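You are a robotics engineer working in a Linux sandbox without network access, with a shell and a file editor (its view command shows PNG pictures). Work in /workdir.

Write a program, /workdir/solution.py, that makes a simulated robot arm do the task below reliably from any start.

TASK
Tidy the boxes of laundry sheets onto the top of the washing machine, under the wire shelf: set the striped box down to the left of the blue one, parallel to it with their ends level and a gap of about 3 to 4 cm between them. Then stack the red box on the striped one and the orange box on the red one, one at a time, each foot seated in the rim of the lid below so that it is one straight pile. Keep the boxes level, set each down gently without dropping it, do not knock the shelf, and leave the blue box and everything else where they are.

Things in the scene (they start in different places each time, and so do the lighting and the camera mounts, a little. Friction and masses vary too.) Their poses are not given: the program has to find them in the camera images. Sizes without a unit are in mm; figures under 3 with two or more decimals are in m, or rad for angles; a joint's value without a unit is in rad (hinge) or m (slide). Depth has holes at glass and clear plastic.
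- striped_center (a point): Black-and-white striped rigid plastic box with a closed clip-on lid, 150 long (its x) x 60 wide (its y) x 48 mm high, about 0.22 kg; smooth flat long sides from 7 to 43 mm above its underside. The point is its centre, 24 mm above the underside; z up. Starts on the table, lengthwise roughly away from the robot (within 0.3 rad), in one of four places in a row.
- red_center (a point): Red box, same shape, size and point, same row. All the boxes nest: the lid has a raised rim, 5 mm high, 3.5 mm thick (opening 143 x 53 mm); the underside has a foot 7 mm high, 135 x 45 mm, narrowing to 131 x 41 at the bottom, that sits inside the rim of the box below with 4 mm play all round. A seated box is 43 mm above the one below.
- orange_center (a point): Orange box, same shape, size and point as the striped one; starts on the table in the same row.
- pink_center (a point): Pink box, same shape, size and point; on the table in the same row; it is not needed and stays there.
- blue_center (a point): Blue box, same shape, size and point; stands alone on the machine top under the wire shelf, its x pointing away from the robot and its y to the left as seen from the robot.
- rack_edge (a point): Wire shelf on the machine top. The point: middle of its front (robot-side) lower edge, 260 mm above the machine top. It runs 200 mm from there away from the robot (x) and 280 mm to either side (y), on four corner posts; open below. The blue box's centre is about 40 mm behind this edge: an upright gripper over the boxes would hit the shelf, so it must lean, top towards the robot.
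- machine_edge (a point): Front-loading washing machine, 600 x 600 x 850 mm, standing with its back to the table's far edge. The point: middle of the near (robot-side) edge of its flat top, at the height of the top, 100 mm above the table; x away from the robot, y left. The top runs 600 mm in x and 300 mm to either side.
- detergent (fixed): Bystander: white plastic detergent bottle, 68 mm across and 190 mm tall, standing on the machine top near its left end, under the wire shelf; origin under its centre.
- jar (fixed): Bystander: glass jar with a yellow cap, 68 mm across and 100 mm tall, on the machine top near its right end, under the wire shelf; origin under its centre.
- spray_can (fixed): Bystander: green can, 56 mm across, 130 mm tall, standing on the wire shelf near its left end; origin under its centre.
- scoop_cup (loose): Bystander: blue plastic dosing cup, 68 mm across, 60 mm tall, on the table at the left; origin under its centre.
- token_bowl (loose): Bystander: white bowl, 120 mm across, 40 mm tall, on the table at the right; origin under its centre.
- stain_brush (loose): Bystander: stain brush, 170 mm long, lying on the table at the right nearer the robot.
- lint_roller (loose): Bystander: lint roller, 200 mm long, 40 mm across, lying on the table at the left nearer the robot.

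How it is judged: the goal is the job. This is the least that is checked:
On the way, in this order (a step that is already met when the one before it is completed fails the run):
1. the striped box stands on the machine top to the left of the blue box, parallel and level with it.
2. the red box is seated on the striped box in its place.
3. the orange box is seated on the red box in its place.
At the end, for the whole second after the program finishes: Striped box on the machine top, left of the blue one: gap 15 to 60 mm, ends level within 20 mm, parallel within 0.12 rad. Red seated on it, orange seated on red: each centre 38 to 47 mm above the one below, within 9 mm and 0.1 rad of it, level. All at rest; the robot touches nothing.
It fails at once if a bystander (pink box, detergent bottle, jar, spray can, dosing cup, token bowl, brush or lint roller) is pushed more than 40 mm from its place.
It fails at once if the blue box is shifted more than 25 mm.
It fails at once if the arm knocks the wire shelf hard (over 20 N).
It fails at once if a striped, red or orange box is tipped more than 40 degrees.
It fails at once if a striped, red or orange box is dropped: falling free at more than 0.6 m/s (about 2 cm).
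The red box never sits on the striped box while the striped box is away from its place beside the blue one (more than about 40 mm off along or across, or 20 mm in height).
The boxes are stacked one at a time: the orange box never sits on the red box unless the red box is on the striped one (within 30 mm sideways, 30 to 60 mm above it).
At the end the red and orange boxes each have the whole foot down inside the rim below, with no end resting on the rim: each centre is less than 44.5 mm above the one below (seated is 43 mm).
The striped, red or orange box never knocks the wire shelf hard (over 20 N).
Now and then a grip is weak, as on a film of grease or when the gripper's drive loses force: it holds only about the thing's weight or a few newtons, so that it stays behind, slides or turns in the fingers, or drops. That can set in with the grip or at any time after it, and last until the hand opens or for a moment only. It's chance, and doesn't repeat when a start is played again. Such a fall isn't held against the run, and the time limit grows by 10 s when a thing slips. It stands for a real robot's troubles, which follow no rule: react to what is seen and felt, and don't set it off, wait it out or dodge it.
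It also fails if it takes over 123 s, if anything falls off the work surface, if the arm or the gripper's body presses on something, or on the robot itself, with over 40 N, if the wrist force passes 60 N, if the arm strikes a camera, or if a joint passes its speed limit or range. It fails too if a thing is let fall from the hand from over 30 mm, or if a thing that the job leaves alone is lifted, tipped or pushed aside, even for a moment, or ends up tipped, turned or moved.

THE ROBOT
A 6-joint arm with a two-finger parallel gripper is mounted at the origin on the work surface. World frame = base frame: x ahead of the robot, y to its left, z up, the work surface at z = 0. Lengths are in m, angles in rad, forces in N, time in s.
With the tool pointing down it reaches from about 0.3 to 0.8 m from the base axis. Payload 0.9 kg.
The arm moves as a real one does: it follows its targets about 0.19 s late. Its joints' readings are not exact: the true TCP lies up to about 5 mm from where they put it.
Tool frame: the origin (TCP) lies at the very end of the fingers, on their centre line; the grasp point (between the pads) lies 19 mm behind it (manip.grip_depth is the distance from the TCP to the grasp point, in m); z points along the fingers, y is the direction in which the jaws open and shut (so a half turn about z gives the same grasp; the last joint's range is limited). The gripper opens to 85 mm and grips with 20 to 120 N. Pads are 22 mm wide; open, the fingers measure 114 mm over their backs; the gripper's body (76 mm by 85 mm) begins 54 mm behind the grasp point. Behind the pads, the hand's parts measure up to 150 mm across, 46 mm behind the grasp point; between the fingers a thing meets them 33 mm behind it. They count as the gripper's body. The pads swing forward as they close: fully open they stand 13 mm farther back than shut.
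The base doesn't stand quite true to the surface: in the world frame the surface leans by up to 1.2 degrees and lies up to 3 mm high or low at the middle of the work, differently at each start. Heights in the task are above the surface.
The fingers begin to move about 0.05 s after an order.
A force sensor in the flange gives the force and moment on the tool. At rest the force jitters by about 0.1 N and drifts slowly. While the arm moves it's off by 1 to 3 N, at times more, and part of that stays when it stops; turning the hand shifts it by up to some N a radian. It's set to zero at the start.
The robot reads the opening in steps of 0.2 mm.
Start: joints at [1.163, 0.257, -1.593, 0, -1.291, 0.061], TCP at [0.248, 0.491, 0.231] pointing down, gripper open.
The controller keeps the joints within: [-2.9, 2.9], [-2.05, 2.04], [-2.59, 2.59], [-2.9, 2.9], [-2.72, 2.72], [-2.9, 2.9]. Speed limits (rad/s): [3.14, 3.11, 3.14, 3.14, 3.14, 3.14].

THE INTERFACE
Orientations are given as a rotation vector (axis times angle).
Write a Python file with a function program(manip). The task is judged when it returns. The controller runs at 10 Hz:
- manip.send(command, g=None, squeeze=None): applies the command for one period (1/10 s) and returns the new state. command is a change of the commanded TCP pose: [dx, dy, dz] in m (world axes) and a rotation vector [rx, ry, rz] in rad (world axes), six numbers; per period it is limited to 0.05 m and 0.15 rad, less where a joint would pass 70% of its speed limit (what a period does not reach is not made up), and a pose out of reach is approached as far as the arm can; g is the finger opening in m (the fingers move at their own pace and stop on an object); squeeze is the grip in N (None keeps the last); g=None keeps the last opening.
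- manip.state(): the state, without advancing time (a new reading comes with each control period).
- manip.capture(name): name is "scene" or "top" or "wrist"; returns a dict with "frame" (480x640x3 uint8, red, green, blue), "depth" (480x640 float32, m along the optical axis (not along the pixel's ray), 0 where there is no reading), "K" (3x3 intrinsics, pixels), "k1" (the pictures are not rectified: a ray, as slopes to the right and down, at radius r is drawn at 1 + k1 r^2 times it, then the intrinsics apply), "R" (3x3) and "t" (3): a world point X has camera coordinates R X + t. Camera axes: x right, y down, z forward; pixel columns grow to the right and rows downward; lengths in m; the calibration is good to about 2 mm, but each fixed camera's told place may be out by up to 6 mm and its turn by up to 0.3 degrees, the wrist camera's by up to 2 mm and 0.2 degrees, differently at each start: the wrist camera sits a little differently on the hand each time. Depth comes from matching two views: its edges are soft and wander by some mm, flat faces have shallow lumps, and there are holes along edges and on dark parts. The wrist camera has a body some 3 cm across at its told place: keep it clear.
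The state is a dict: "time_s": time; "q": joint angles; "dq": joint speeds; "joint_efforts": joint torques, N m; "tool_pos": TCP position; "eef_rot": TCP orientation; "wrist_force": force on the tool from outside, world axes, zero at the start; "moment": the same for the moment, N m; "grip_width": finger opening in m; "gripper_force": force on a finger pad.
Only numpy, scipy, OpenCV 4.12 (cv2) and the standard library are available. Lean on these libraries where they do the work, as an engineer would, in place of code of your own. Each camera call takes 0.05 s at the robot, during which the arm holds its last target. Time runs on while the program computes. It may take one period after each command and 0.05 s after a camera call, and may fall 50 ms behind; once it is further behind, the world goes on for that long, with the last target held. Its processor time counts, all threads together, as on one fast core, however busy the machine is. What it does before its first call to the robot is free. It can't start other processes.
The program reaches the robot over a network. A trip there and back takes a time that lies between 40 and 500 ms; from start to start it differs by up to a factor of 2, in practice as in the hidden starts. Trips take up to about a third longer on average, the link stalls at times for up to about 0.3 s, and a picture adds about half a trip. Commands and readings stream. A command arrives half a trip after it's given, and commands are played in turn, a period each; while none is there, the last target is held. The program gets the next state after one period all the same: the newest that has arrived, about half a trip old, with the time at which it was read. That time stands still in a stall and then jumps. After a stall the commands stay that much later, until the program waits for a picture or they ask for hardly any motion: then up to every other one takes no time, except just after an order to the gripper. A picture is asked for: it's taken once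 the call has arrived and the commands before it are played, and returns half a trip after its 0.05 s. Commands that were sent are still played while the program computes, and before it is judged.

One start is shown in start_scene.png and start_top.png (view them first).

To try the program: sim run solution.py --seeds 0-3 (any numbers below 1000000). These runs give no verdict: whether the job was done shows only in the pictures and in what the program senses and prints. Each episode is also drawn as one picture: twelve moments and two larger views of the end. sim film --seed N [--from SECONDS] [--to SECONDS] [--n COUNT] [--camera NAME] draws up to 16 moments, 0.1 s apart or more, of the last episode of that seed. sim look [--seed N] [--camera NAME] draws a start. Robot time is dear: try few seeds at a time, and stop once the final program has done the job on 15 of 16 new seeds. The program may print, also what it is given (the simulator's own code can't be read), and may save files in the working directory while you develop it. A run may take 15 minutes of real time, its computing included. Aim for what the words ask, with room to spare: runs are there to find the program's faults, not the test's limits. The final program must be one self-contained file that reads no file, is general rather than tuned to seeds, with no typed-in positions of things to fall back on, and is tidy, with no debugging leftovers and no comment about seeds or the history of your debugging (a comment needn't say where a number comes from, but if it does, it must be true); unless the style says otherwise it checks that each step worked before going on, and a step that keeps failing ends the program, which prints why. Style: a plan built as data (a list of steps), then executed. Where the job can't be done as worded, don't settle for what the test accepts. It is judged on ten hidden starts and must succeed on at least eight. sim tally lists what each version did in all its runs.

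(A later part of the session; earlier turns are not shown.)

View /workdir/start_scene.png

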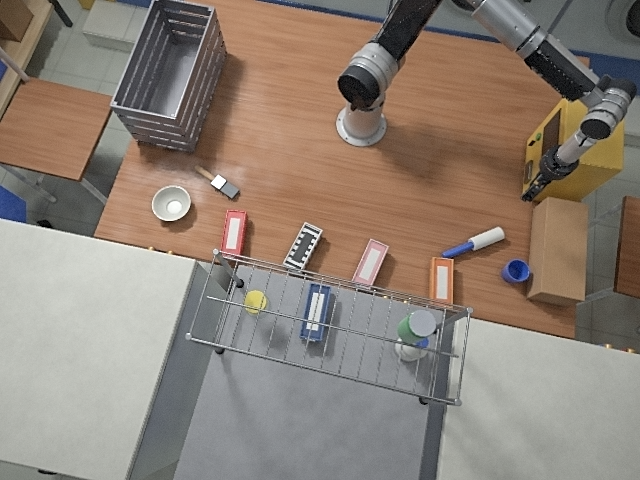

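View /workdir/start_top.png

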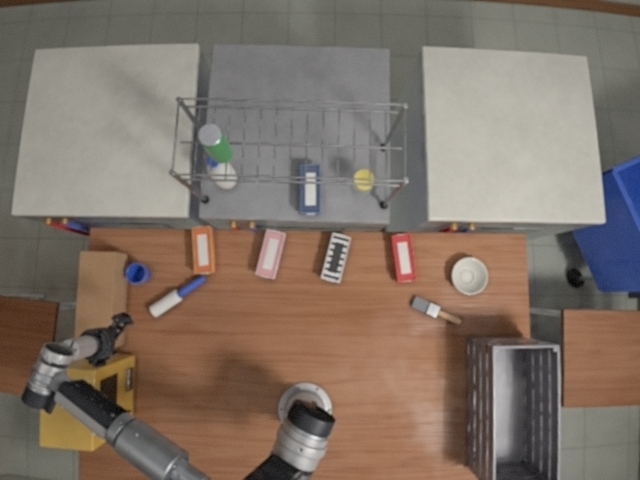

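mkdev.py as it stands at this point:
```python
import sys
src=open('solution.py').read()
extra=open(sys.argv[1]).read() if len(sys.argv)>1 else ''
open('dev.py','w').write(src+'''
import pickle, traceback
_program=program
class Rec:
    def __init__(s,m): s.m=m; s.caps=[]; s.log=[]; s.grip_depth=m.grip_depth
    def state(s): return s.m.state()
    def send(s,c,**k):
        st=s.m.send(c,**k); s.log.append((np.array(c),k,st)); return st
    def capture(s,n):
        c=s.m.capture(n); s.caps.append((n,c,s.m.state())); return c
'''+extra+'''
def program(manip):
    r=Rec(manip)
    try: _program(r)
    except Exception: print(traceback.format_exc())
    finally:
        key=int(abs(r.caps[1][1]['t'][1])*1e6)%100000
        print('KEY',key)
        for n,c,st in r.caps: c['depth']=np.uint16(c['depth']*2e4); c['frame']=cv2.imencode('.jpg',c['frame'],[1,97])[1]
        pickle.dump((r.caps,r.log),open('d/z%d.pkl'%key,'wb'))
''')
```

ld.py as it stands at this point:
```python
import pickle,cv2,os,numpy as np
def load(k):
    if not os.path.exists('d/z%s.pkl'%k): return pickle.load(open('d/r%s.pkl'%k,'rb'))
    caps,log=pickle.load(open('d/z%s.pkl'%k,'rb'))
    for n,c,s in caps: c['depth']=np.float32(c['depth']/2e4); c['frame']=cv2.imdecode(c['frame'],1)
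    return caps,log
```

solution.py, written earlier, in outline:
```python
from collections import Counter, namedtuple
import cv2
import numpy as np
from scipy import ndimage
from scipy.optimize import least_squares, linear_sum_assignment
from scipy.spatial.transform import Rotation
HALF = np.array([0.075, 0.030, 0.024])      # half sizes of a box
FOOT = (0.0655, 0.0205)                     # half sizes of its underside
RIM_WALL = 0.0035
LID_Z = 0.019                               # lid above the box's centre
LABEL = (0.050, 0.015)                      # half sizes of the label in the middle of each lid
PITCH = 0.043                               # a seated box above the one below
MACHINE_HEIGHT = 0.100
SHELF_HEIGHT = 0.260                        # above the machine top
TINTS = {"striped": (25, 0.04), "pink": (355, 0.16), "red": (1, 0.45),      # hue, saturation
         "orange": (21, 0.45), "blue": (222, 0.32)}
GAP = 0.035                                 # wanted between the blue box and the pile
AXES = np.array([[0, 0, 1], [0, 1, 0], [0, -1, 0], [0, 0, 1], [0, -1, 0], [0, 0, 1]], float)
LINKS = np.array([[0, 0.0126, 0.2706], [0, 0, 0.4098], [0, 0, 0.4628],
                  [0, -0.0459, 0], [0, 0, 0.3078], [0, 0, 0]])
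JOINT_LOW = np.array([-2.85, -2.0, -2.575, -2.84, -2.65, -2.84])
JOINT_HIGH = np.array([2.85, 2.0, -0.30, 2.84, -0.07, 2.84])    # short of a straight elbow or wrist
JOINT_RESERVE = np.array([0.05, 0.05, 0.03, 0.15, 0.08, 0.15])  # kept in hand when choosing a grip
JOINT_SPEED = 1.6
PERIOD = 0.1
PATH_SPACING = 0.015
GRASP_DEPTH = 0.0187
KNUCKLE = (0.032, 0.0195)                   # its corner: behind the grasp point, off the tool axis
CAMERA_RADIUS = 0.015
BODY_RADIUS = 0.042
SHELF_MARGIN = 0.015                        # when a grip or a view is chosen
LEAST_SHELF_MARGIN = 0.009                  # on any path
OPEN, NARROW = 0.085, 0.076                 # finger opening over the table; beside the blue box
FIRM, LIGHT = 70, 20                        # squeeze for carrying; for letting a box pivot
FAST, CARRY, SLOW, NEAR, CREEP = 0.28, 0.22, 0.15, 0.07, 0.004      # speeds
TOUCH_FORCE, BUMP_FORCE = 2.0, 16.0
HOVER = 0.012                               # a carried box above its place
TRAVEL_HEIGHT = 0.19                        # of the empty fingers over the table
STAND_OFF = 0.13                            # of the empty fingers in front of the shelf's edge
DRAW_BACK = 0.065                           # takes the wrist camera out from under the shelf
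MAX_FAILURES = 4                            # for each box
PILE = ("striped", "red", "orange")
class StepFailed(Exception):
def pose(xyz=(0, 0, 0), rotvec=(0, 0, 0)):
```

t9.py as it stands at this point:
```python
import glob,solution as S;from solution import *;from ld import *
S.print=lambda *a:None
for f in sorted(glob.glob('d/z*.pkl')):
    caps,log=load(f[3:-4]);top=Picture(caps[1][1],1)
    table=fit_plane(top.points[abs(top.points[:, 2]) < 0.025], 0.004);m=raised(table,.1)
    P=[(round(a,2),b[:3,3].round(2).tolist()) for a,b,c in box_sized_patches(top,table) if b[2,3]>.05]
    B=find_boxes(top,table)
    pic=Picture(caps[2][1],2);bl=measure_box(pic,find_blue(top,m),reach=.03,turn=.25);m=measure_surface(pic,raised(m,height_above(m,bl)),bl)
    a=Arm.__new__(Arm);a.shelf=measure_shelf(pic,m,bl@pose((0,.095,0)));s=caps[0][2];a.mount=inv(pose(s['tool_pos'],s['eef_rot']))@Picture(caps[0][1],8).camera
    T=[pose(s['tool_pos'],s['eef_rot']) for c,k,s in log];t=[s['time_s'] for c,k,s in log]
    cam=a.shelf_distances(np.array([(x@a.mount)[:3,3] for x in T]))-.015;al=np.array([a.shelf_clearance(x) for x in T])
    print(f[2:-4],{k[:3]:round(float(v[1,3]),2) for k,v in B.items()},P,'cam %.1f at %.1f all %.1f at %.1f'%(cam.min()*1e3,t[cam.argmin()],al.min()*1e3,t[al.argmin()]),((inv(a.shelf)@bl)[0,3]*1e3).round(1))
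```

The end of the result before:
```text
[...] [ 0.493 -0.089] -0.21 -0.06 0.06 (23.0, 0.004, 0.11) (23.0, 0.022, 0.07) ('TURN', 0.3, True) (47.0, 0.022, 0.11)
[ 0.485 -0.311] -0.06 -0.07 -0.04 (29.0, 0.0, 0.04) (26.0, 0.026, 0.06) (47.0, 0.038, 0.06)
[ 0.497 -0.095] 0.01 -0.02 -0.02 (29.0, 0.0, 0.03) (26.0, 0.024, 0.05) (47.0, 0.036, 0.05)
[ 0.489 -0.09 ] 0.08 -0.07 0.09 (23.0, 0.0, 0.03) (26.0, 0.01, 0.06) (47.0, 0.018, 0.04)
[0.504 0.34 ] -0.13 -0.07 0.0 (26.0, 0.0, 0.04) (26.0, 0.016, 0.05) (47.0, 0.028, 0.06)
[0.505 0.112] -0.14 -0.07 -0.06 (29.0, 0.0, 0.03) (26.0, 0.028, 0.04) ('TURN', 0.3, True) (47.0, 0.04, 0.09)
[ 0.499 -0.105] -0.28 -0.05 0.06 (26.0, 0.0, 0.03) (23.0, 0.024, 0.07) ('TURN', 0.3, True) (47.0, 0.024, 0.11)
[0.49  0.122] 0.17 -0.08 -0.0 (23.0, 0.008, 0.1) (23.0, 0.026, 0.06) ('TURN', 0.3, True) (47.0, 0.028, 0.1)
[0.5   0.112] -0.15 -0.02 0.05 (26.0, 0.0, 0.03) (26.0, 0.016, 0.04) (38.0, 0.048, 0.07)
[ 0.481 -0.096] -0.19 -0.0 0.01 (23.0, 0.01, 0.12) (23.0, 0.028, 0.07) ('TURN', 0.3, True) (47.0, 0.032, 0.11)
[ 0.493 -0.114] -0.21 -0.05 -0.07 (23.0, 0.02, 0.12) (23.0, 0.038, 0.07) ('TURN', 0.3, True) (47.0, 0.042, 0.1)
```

```bash
cd /workdir; cp solution.py sol_dbg.py; grep -v '#DBG' sol_dbg.py > solution.py; python3 -m pyflakes solution.py 2>&1 | head -3; awk 'length>115' solution.py; mkdir -p old; mv d/z*.pkl old/; python3 mkdev.py; sim run dev.py --seeds 16-17 | grep -v drawn; sed -i 's/;s=caps\[0\]\[2\]/;m2=measure_surface(Picture(caps[6][1],2),m,bl@pose((0,.095,0)));dz=(standing_on(m2,bl@pose((0,.095,0)))-standing_on(m,bl@pose((0,.095,0))))[2,3];print("dz",dz);a.shelf=raised(a.shelf,dz);s=caps[0][2]/' t9.py; python3 t9.py
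```

```text
seed 16: ran (71.83 s, 0.98 s of it while the program computed)
  peaks (forces smoothed over 0.04 s; joint_speed as a share of its limit): {'wrist_N': 15.38, 'joint_speed': 0.51}
  printed:
    The striped box is in place, off by 0.2 mm along, -0.1 across, -0.0 up.
    The red box is in place, off by 0.3 mm along, 0.4 across, -1.0 up.
    The orange box is in place, off by -0.3 mm along, -0.9 across, -0.7 up.
    Done: the three boxes are piled beside the blue one.
    KEY 61977
seed 17: ran (66.2 s, 0.97 s of it while the program computed)
  peaks (forces smoothed over 0.04 s; joint_speed as a share of its limit): {'wrist_N': 9.69, 'joint_speed': 0.45}
  printed:
    The striped box is in place, off by 0.3 mm along, -0.3 across, 0.3 up.
    The red box is in place, off by 0.2 mm along, 0.1 across, -0.7 up.
    The orange box is in place, off by 0.2 mm along, -1.4 across, -0.7 up.
    Done: the three boxes are piled beside the blue one.
    KEY 32672
2 run
dz 0.003399762524275582
z32672 {'pin': -0.12, 'str': 0.35, 'red': 0.14, 'ora': -0.34} [] cam 13.6 at 36.7 all 13.6 at 36.7 42.5
dz 0.002880028338570567
z61977 {'pin': -0.13, 'red': 0.33, 'ora': 0.09, 'str': -0.32} [] cam 14.4 at 34.4 all 14.4 at 34.4 41.6
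```

```bash
cd /workdir; sim run solution.py --seeds 100-107 > f1.txt 2>&1; grep -v -e drawn -e printed: f1.txt | sed 's/(forces smoothed.*limit)//'
```

```text
seed 100: ran (62.02 s, 0.52 s of it while the program computed)
  peaks : {'wrist_N': 17.54, 'joint_speed': 0.51}
    The striped box is in place, off by 0.7 mm along, 0.1 across, 0.2 up.
    The red box is in place, off by 0.3 mm along, 0.1 across, -0.9 up.
    The orange box is in place, off by -0.4 mm along, 0.3 across, -0.7 up.
    Done: the three boxes are piled beside the blue one.
seed 101: ran (63.06 s, 0.54 s of it while the program computed)
  peaks : {'wrist_N': 18.59, 'joint_speed': 0.51}
    The striped box is in place, off by 0.5 mm along, 0.5 across, 0.1 up.
    The red box is in place, off by 0.4 mm along, 0.5 across, -1.1 up.
    The orange box is in place, off by -0.2 mm along, 0.1 across, -0.7 up.
    Done: the three boxes are piled beside the blue one.
seed 102: ran (77.49 s, 0.58 s of it while the program computed)
  peaks : {'wrist_N': 20.21, 'joint_speed': 0.51}
    The striped box is in place, off by 0.5 mm along, 0.2 across, 0.1 up.
    The red box is in place, off by 1.1 mm along, 0.4 across, -0.4 up.
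    The orange box is in place, off by 0.1 mm along, -0.6 across, -0.6 up.
    Done: the three boxes are piled beside the blue one.
seed 103: ran (87.48 s, 0.67 s of it while the program computed)
  peaks : {'wrist_N': 22.22, 'joint_speed': 0.5}
    The striped box is in place, off by 0.6 mm along, 0.1 across, 0.1 up.
    The red box is in place, off by 0.8 mm along, 0.3 across, -0.9 up.
    take (orange) failed: the grip is weak or the box slipped as it was lifted
    take (orange) failed: the grip is weak or the box slipped as it was lifted
    The orange box is in place, off by -0.3 mm along, -0.4 across, -0.7 up.
    Done: the three boxes are piled beside the blue one.
seed 104: ran (67.51 s, 0.45 s of it while the program computed)
  peaks : {'wrist_N': 11.14, 'joint_speed': 0.51}
    The striped box is in place, off by 0.5 mm along, 0.3 across, 0.1 up.
    take (red) failed: the grip is weak or the box slipped as it was lifted
    The red box is in place, off by 0.8 mm along, -0.1 across, -0.9 up.
    The orange box is in place, off by -0.5 mm along, 0.4 across, -0.4 up.
    Done: the three boxes are piled beside the blue one.
seed 105: ran (77.39 s, 0.65 s of it while the program computed)
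  peaks : {'wrist_N': 13.53, 'joint_speed': 0.5}
    The striped box is in place, off by 0.7 mm along, 0.4 across, -0.1 up.
    The red box is in place, off by 0.6 mm along, 0.2 across, -0.7 up.
    The orange box is in place, off by -0.0 mm along, 1.1 across, -0.6 up.
    Done: the three boxes are piled beside the blue one.
seed 106: ran (80.92 s, 0.65 s of it while the program computed)
  peaks : {'wrist_N': 17.04, 'joint_speed': 0.51}
    The striped box is in place, off by 0.5 mm along, 0.7 across, 0.2 up.
    The red box is in place, off by 0.1 mm along, 0.4 across, -0.8 up.
    take (orange) failed: the grip is weak or the box slipped as it was lifted
    The orange box is in place, off by -0.1 mm along, 0.2 across, -0.7 up.
    Done: the three boxes are piled beside the blue one.
seed 107: ran (82.23 s, 0.56 s of it while the program computed)
  peaks : {'wrist_N': 16.79, 'joint_speed': 0.5}
    The striped box is in place, off by 0.5 mm along, 0.0 across, 0.2 up.
    The red box is in place, off by 0.9 mm along, 0.1 across, -0.5 up.
    take (orange) failed: the grip is weak or the box slipped as it was lifted
    The orange box is in place, off by -0.3 mm along, 0.7 across, -0.5 up.
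    Done: the three boxes are piled beside the blue one.
8 run
```

```bash
cd /workdir; sim run solution.py --seeds 108-115 > f2.txt 2>&1; grep -v -e drawn -e printed: f2.txt | sed 's/(forces smoothed.*limit)//'; python3 - <<'E'
import re,cv2,numpy as np
fs=re.findall(r'picture: (\S+)',open('f1.txt').read()+open('f2.txt').read());ims=[]
for f in fs:
    im=cv2.imread(f);w=cv2.resize(im[675:,:600],(300,225),interpolation=cv2.INTER_AREA);t=cv2.resize(im[775:1000,720:1080],(300,187));o=np.vstack([w,t]);cv2.putText(o,f.split('_')[-1][:-4],(230,20),0,.7,(0,255,255),2);ims.append(o)
while len(ims)%6: ims.append(ims[0]*0)
cv2.imwrite('a.png',np.vstack([np.hstack(ims[i:i+6]) for i in range(0,len(ims),6)]))
E
```

View /workdir/a.png

```text
seed 108: ran (63.49 s, 0.57 s of it while the program computed)
  peaks : {'wrist_N': 17.54, 'joint_speed': 0.48}
    The striped box is in place, off by 0.5 mm along, 0.4 across, 0.1 up.
    The red box is in place, off by 1.2 mm along, 0.3 across, -0.8 up.
    The orange box is in place, off by -0.1 mm along, 0.9 across, -0.5 up.
    Done: the three boxes are piled beside the blue one.
seed 109: ran (77.63 s, 0.59 s of it while the program computed)
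  peaks : {'wrist_N': 23.76, 'joint_speed': 0.5}
    The striped box is in place, off by 0.8 mm along, 0.3 across, 0.1 up.
    The red box is in place, off by 0.9 mm along, -0.2 across, -0.4 up.
    The orange box is in place, off by 0.2 mm along, -0.1 across, -0.5 up.
    Done: the three boxes are piled beside the blue one.
seed 110: ran (78.03 s, 0.62 s of it while the program computed)
  peaks : {'wrist_N': 20.45, 'joint_speed': 0.49}
    The striped box is in place, off by 0.8 mm along, 0.4 across, -0.0 up.
    The red box is in place, off by 0.6 mm along, 0.1 across, -0.9 up.
    The orange box is in place, off by -0.2 mm along, 0.8 across, -0.5 up.
    Done: the three boxes are piled beside the blue one.
seed 111: ran (68.58 s, 0.63 s of it while the program computed)
  peaks : {'wrist_N': 10.22, 'joint_speed': 0.5}
    The striped box is in place, off by 0.6 mm along, -0.0 across, 0.2 up.
    The red box is in place, off by 0.7 mm along, 0.3 across, -0.8 up.
    The orange box is in place, off by 0.7 mm along, 0.1 across, -0.5 up.
    Done: the three boxes are piled beside the blue one.
seed 112: ran (74.98 s, 0.55 s of it while the program computed)
  peaks : {'wrist_N': 21.76, 'joint_speed': 0.51}
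    set_down (striped) failed: the grip is weak or the box slipped over its place
    The striped box is in place, off by 1.4 mm along, 0.1 across, 0.2 up.
    The red box is in place, off by 0.7 mm along, -0.3 across, -0.5 up.
    take (orange) failed: the grip is weak or the box slipped as it was lifted
    The orange box is in place, off by 0.4 mm along, 0.7 across, -0.6 up.
    Done: the three boxes are piled beside the blue one.
seed 113: ran (61.37 s, 0.69 s of it while the program computed)
  peaks : {'wrist_N': 18.25, 'joint_speed': 0.51}
    The striped box is in place, off by 0.5 mm along, -0.1 across, 0.3 up.
    The red box is in place, off by 0.1 mm along, -0.2 across, -0.5 up.
    The orange box is in place, off by 0.5 mm along, -0.1 across, -0.4 up.
    Done: the three boxes are piled beside the blue one.
seed 114: ran (77.15 s, 0.72 s of it while the program computed)
  peaks : {'wrist_N': 20.19, 'joint_speed': 0.49}
    The striped box is in place, off by 0.7 mm along, 0.2 across, 0.2 up.
    The red box is in place, off by 0.4 mm along, 0.1 across, -0.8 up.
    The orange box is in place, off by 0.4 mm along, 0.3 across, -0.5 up.
    Done: the three boxes are piled beside the blue one.
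seed 115: ran (65.99 s, 0.53 s of it while the program computed)
  peaks : {'wrist_N': 12.82, 'joint_speed': 0.49}
    The striped box is in place, off by 0.8 mm along, 0.3 across, 0.3 up.
    The red box is in place, off by 1.3 mm along, 0.2 across, -0.3 up.
    The orange box is in place, off by 0.2 mm along, 0.4 across, -0.4 up.
    Done: the three boxes are piled beside the blue one.
8 run
```

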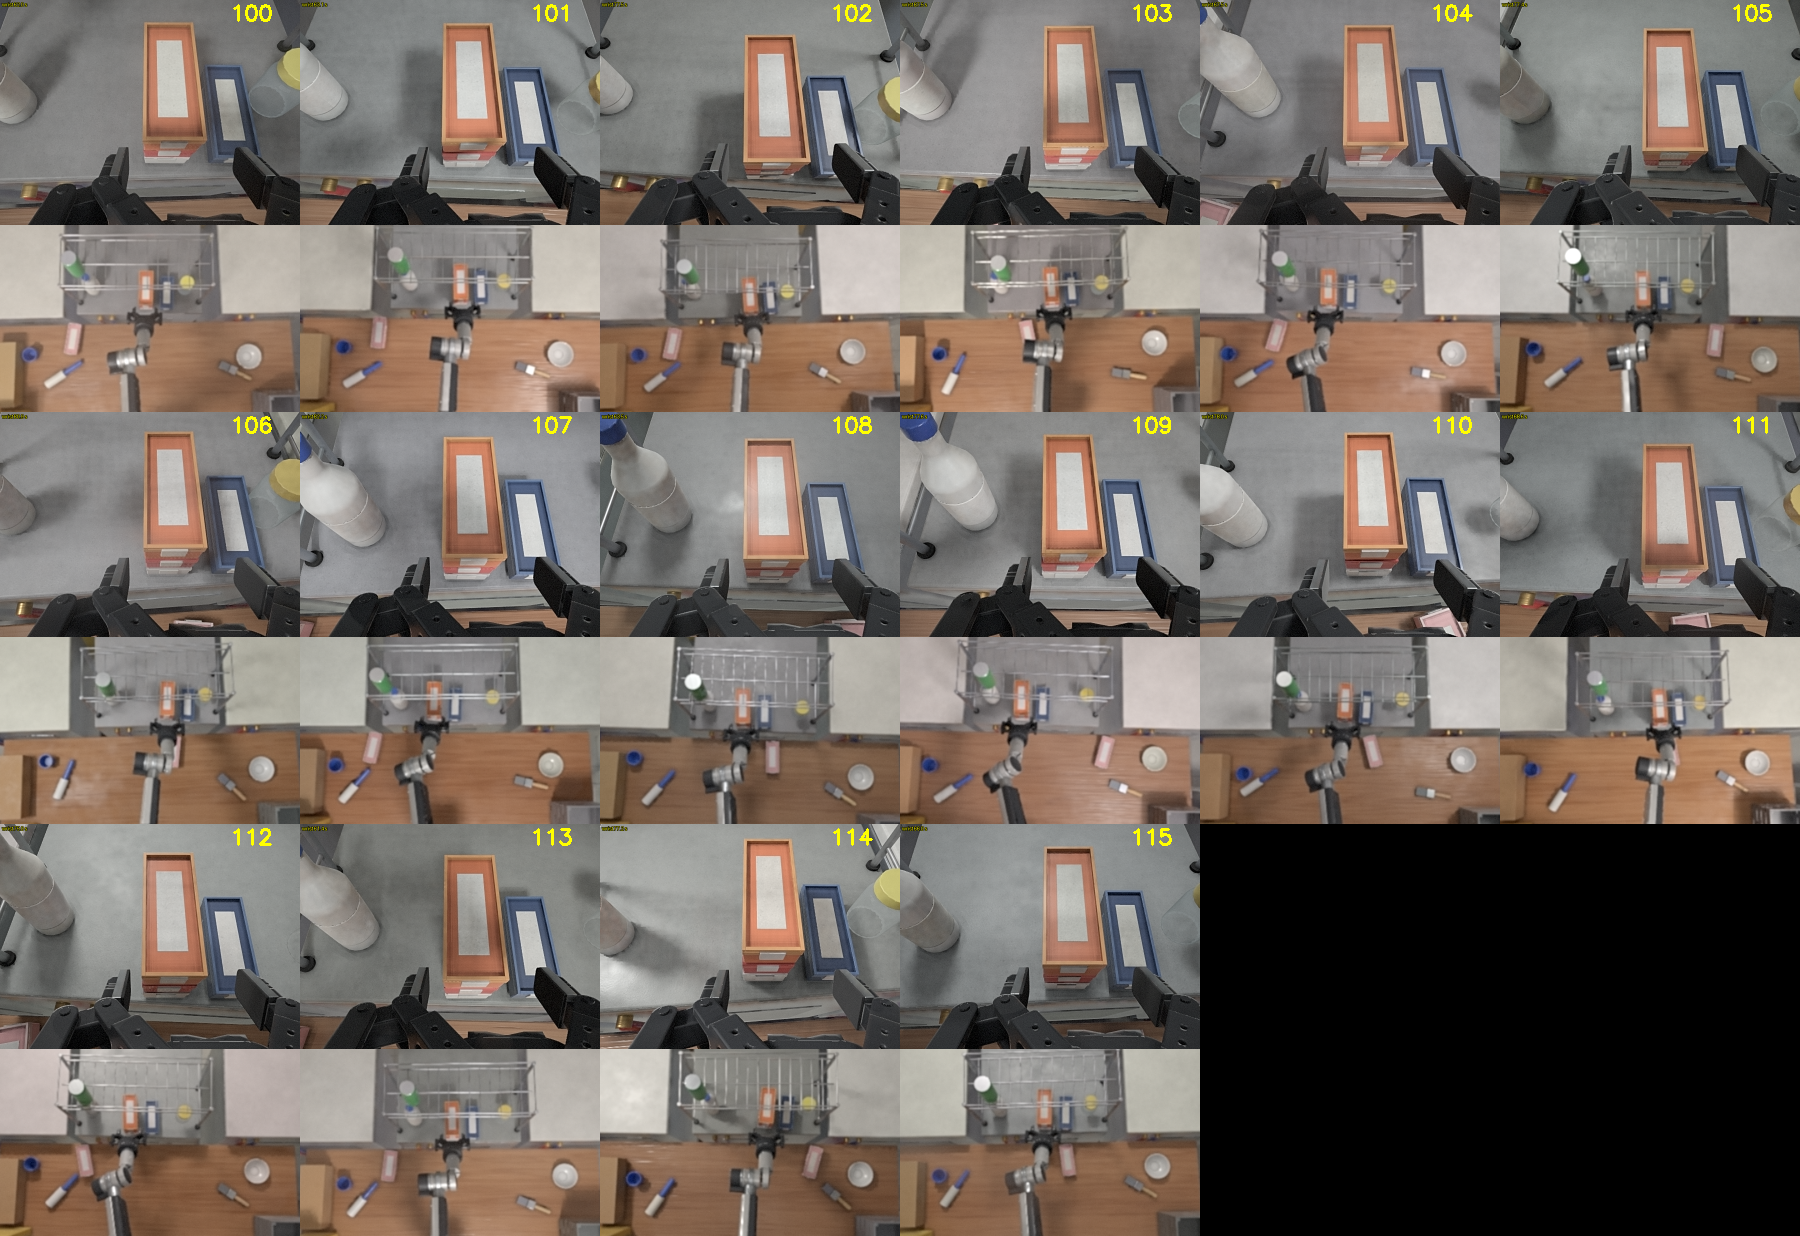

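```bash
cd /workdir; python3 - <<'E'
import re,cv2,numpy as np,glob
fs=re.findall(r'picture: (\S+)',open('f1.txt').read()+open('f2.txt').read());ims=[]
for f in fs:
    im=cv2.imread(f);a=im[0:225,0:300];b=im[450:675,900:1200]
    d=np.clip(cv2.absdiff(cv2.GaussianBlur(a,(3,3),0),cv2.GaussianBlur(b,(3,3),0)).astype(int)*4+a//5,0,255).astype(np.uint8)
    ims.append(cv2.resize(d[55:185,50:270],None,fx=2.2,fy=2.2))
cv2.imwrite('a.png',np.vstack([np.hstack(ims[i:i+4]) for i in range(0,16,4)]))
from solution import *;from ld import *
for f in glob.glob('d/z*.pkl'):
    caps,log=load(f[3:-4]);top=Picture(caps[1][1],1);t=fit_plane(top.points[abs(top.points[:,2])<.025],.004)
    bl=measure_box(Picture(caps[2][1],2),find_blue(top,raised(t,.1)),reach=.03,turn=.25);p=Picture(caps[-1][1],2)
    b=measure_box(p,bl);o=measure_box(p,bl@pose((0,.095,.086)));e=inv(levelled(t,b))@o
    print('along, gap, height',(e[:3,3]*1000-(0,60,0)).round(1),round(yaw_of(e),3),'blue moved',((b-bl)[:2,3]*1000).round(1))
E
sim tally | tail -25; grep -n -i -E 'dbg|seed|open\(' solution.py; wc -l solution.py
```

View /workdir/a.png

```text
along, gap, height [-1.1 33.9 85.9] 0.007 blue moved [0.8 0.2]
along, gap, height [ 0.  33.7 85.9] -0.009 blue moved [ 0.5 -0. ]
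versions 1-3: 5 runs
version 4, dev.py: 2 runs, on seeds 0-1; peak wrist force 12 N, highest fall 0 mm, largest shift of a thing to be left alone 0 mm
version 5, dev.py: 6 runs, on seeds 2-7; peak wrist force 23 N, highest fall 0 mm, largest shift of a thing to be left alone 1 mm
version 6, devA.py: 1 runs, on seeds 4; peak wrist force 19 N, highest fall 80 mm, largest shift of a thing to be left alone 0 mm
version 7, devB.py: 1 runs, on seeds 6; peak wrist force 10 N, highest fall 154 mm, largest shift of a thing to be left alone 0 mm
version 8, devC.py: 1 runs, on seeds 2; peak wrist force 6 N, highest fall 9 mm, largest shift of a thing to be left alone 0 mm
version 9, dev.py: 8 runs, on seeds 8-15; peak wrist force 26 N, highest fall 0 mm, largest shift of a thing to be left alone 0 mm
version 10, devA.py: 1 runs, on seeds 13; peak wrist force 10 N, highest fall 19 mm, largest shift of a thing to be left alone 3 mm
version 11, devC.py: 1 runs, on seeds 2; peak wrist force 46 N, highest fall 7 mm, largest shift of a thing to be left alone 0 mm
version 12, devA.py: 1 runs, on seeds 13; peak wrist force 15 N, highest fall 2 mm, largest shift of a thing to be left alone 0 mm
version 13, devC.py: 1 runs, on seeds 2; peak wrist force 15 N, highest fall 6 mm, largest shift of a thing to be left alone 0 mm
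version 14, dev.py: 2 runs, on seeds 16-17; peak wrist force 15 N, highest fall 0 mm, largest shift of a thing to be left alone 0 mm
version 15, solution.py as it stands: 16 runs, on seeds 100-115; peak wrist force 24 N, highest fall 1 mm, largest shift of a thing to be left alone 57 mm
924 solution.py
```

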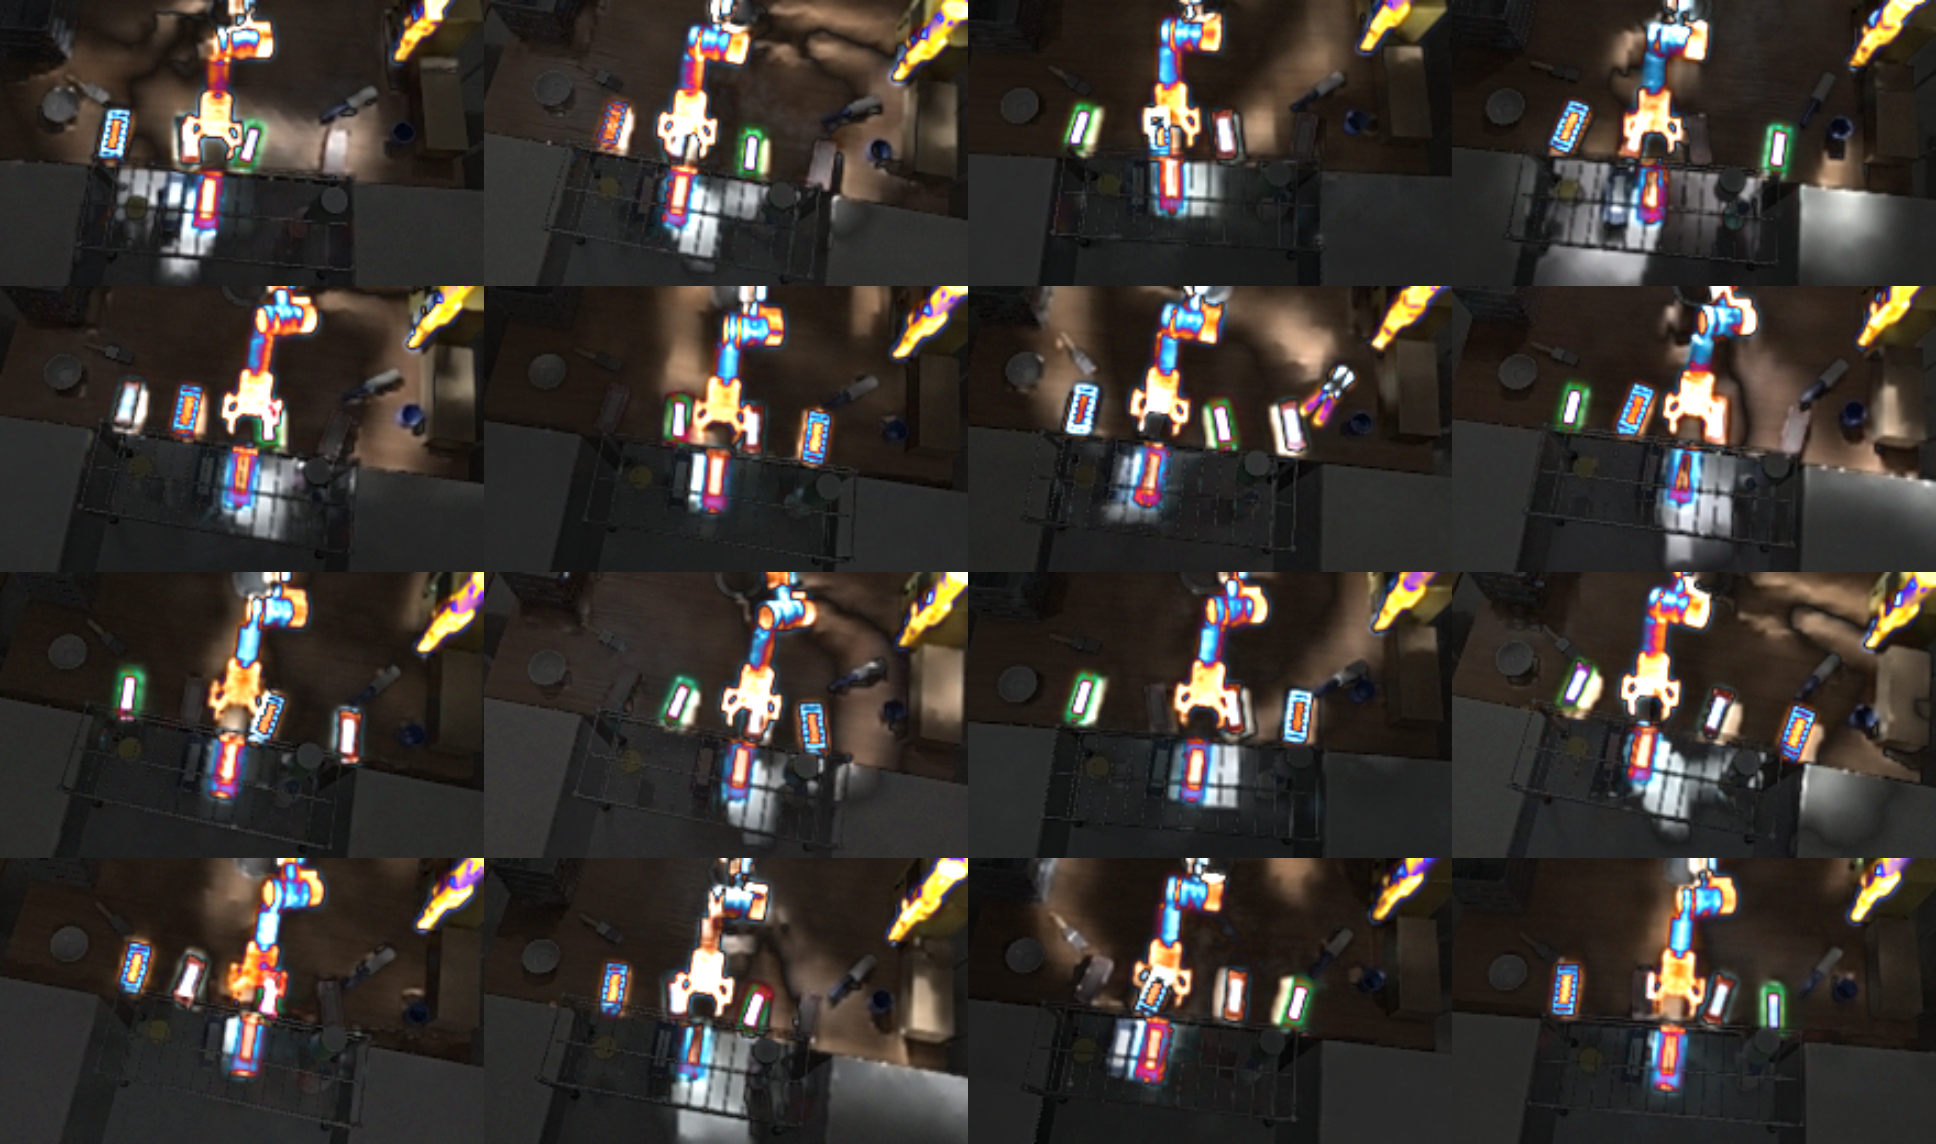

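```bash
cd /workdir; sim film --seed 106 --from 0 --to 80 --n 16 --camera top; sim look --seed 106 --camera top
```

```text
picture: /workdir/pics/part_0_106.png
picture: /workdir/pics/look_1.png
```

View /workdir/pics/part_0_106.png

View /workdir/pics/look_1.png

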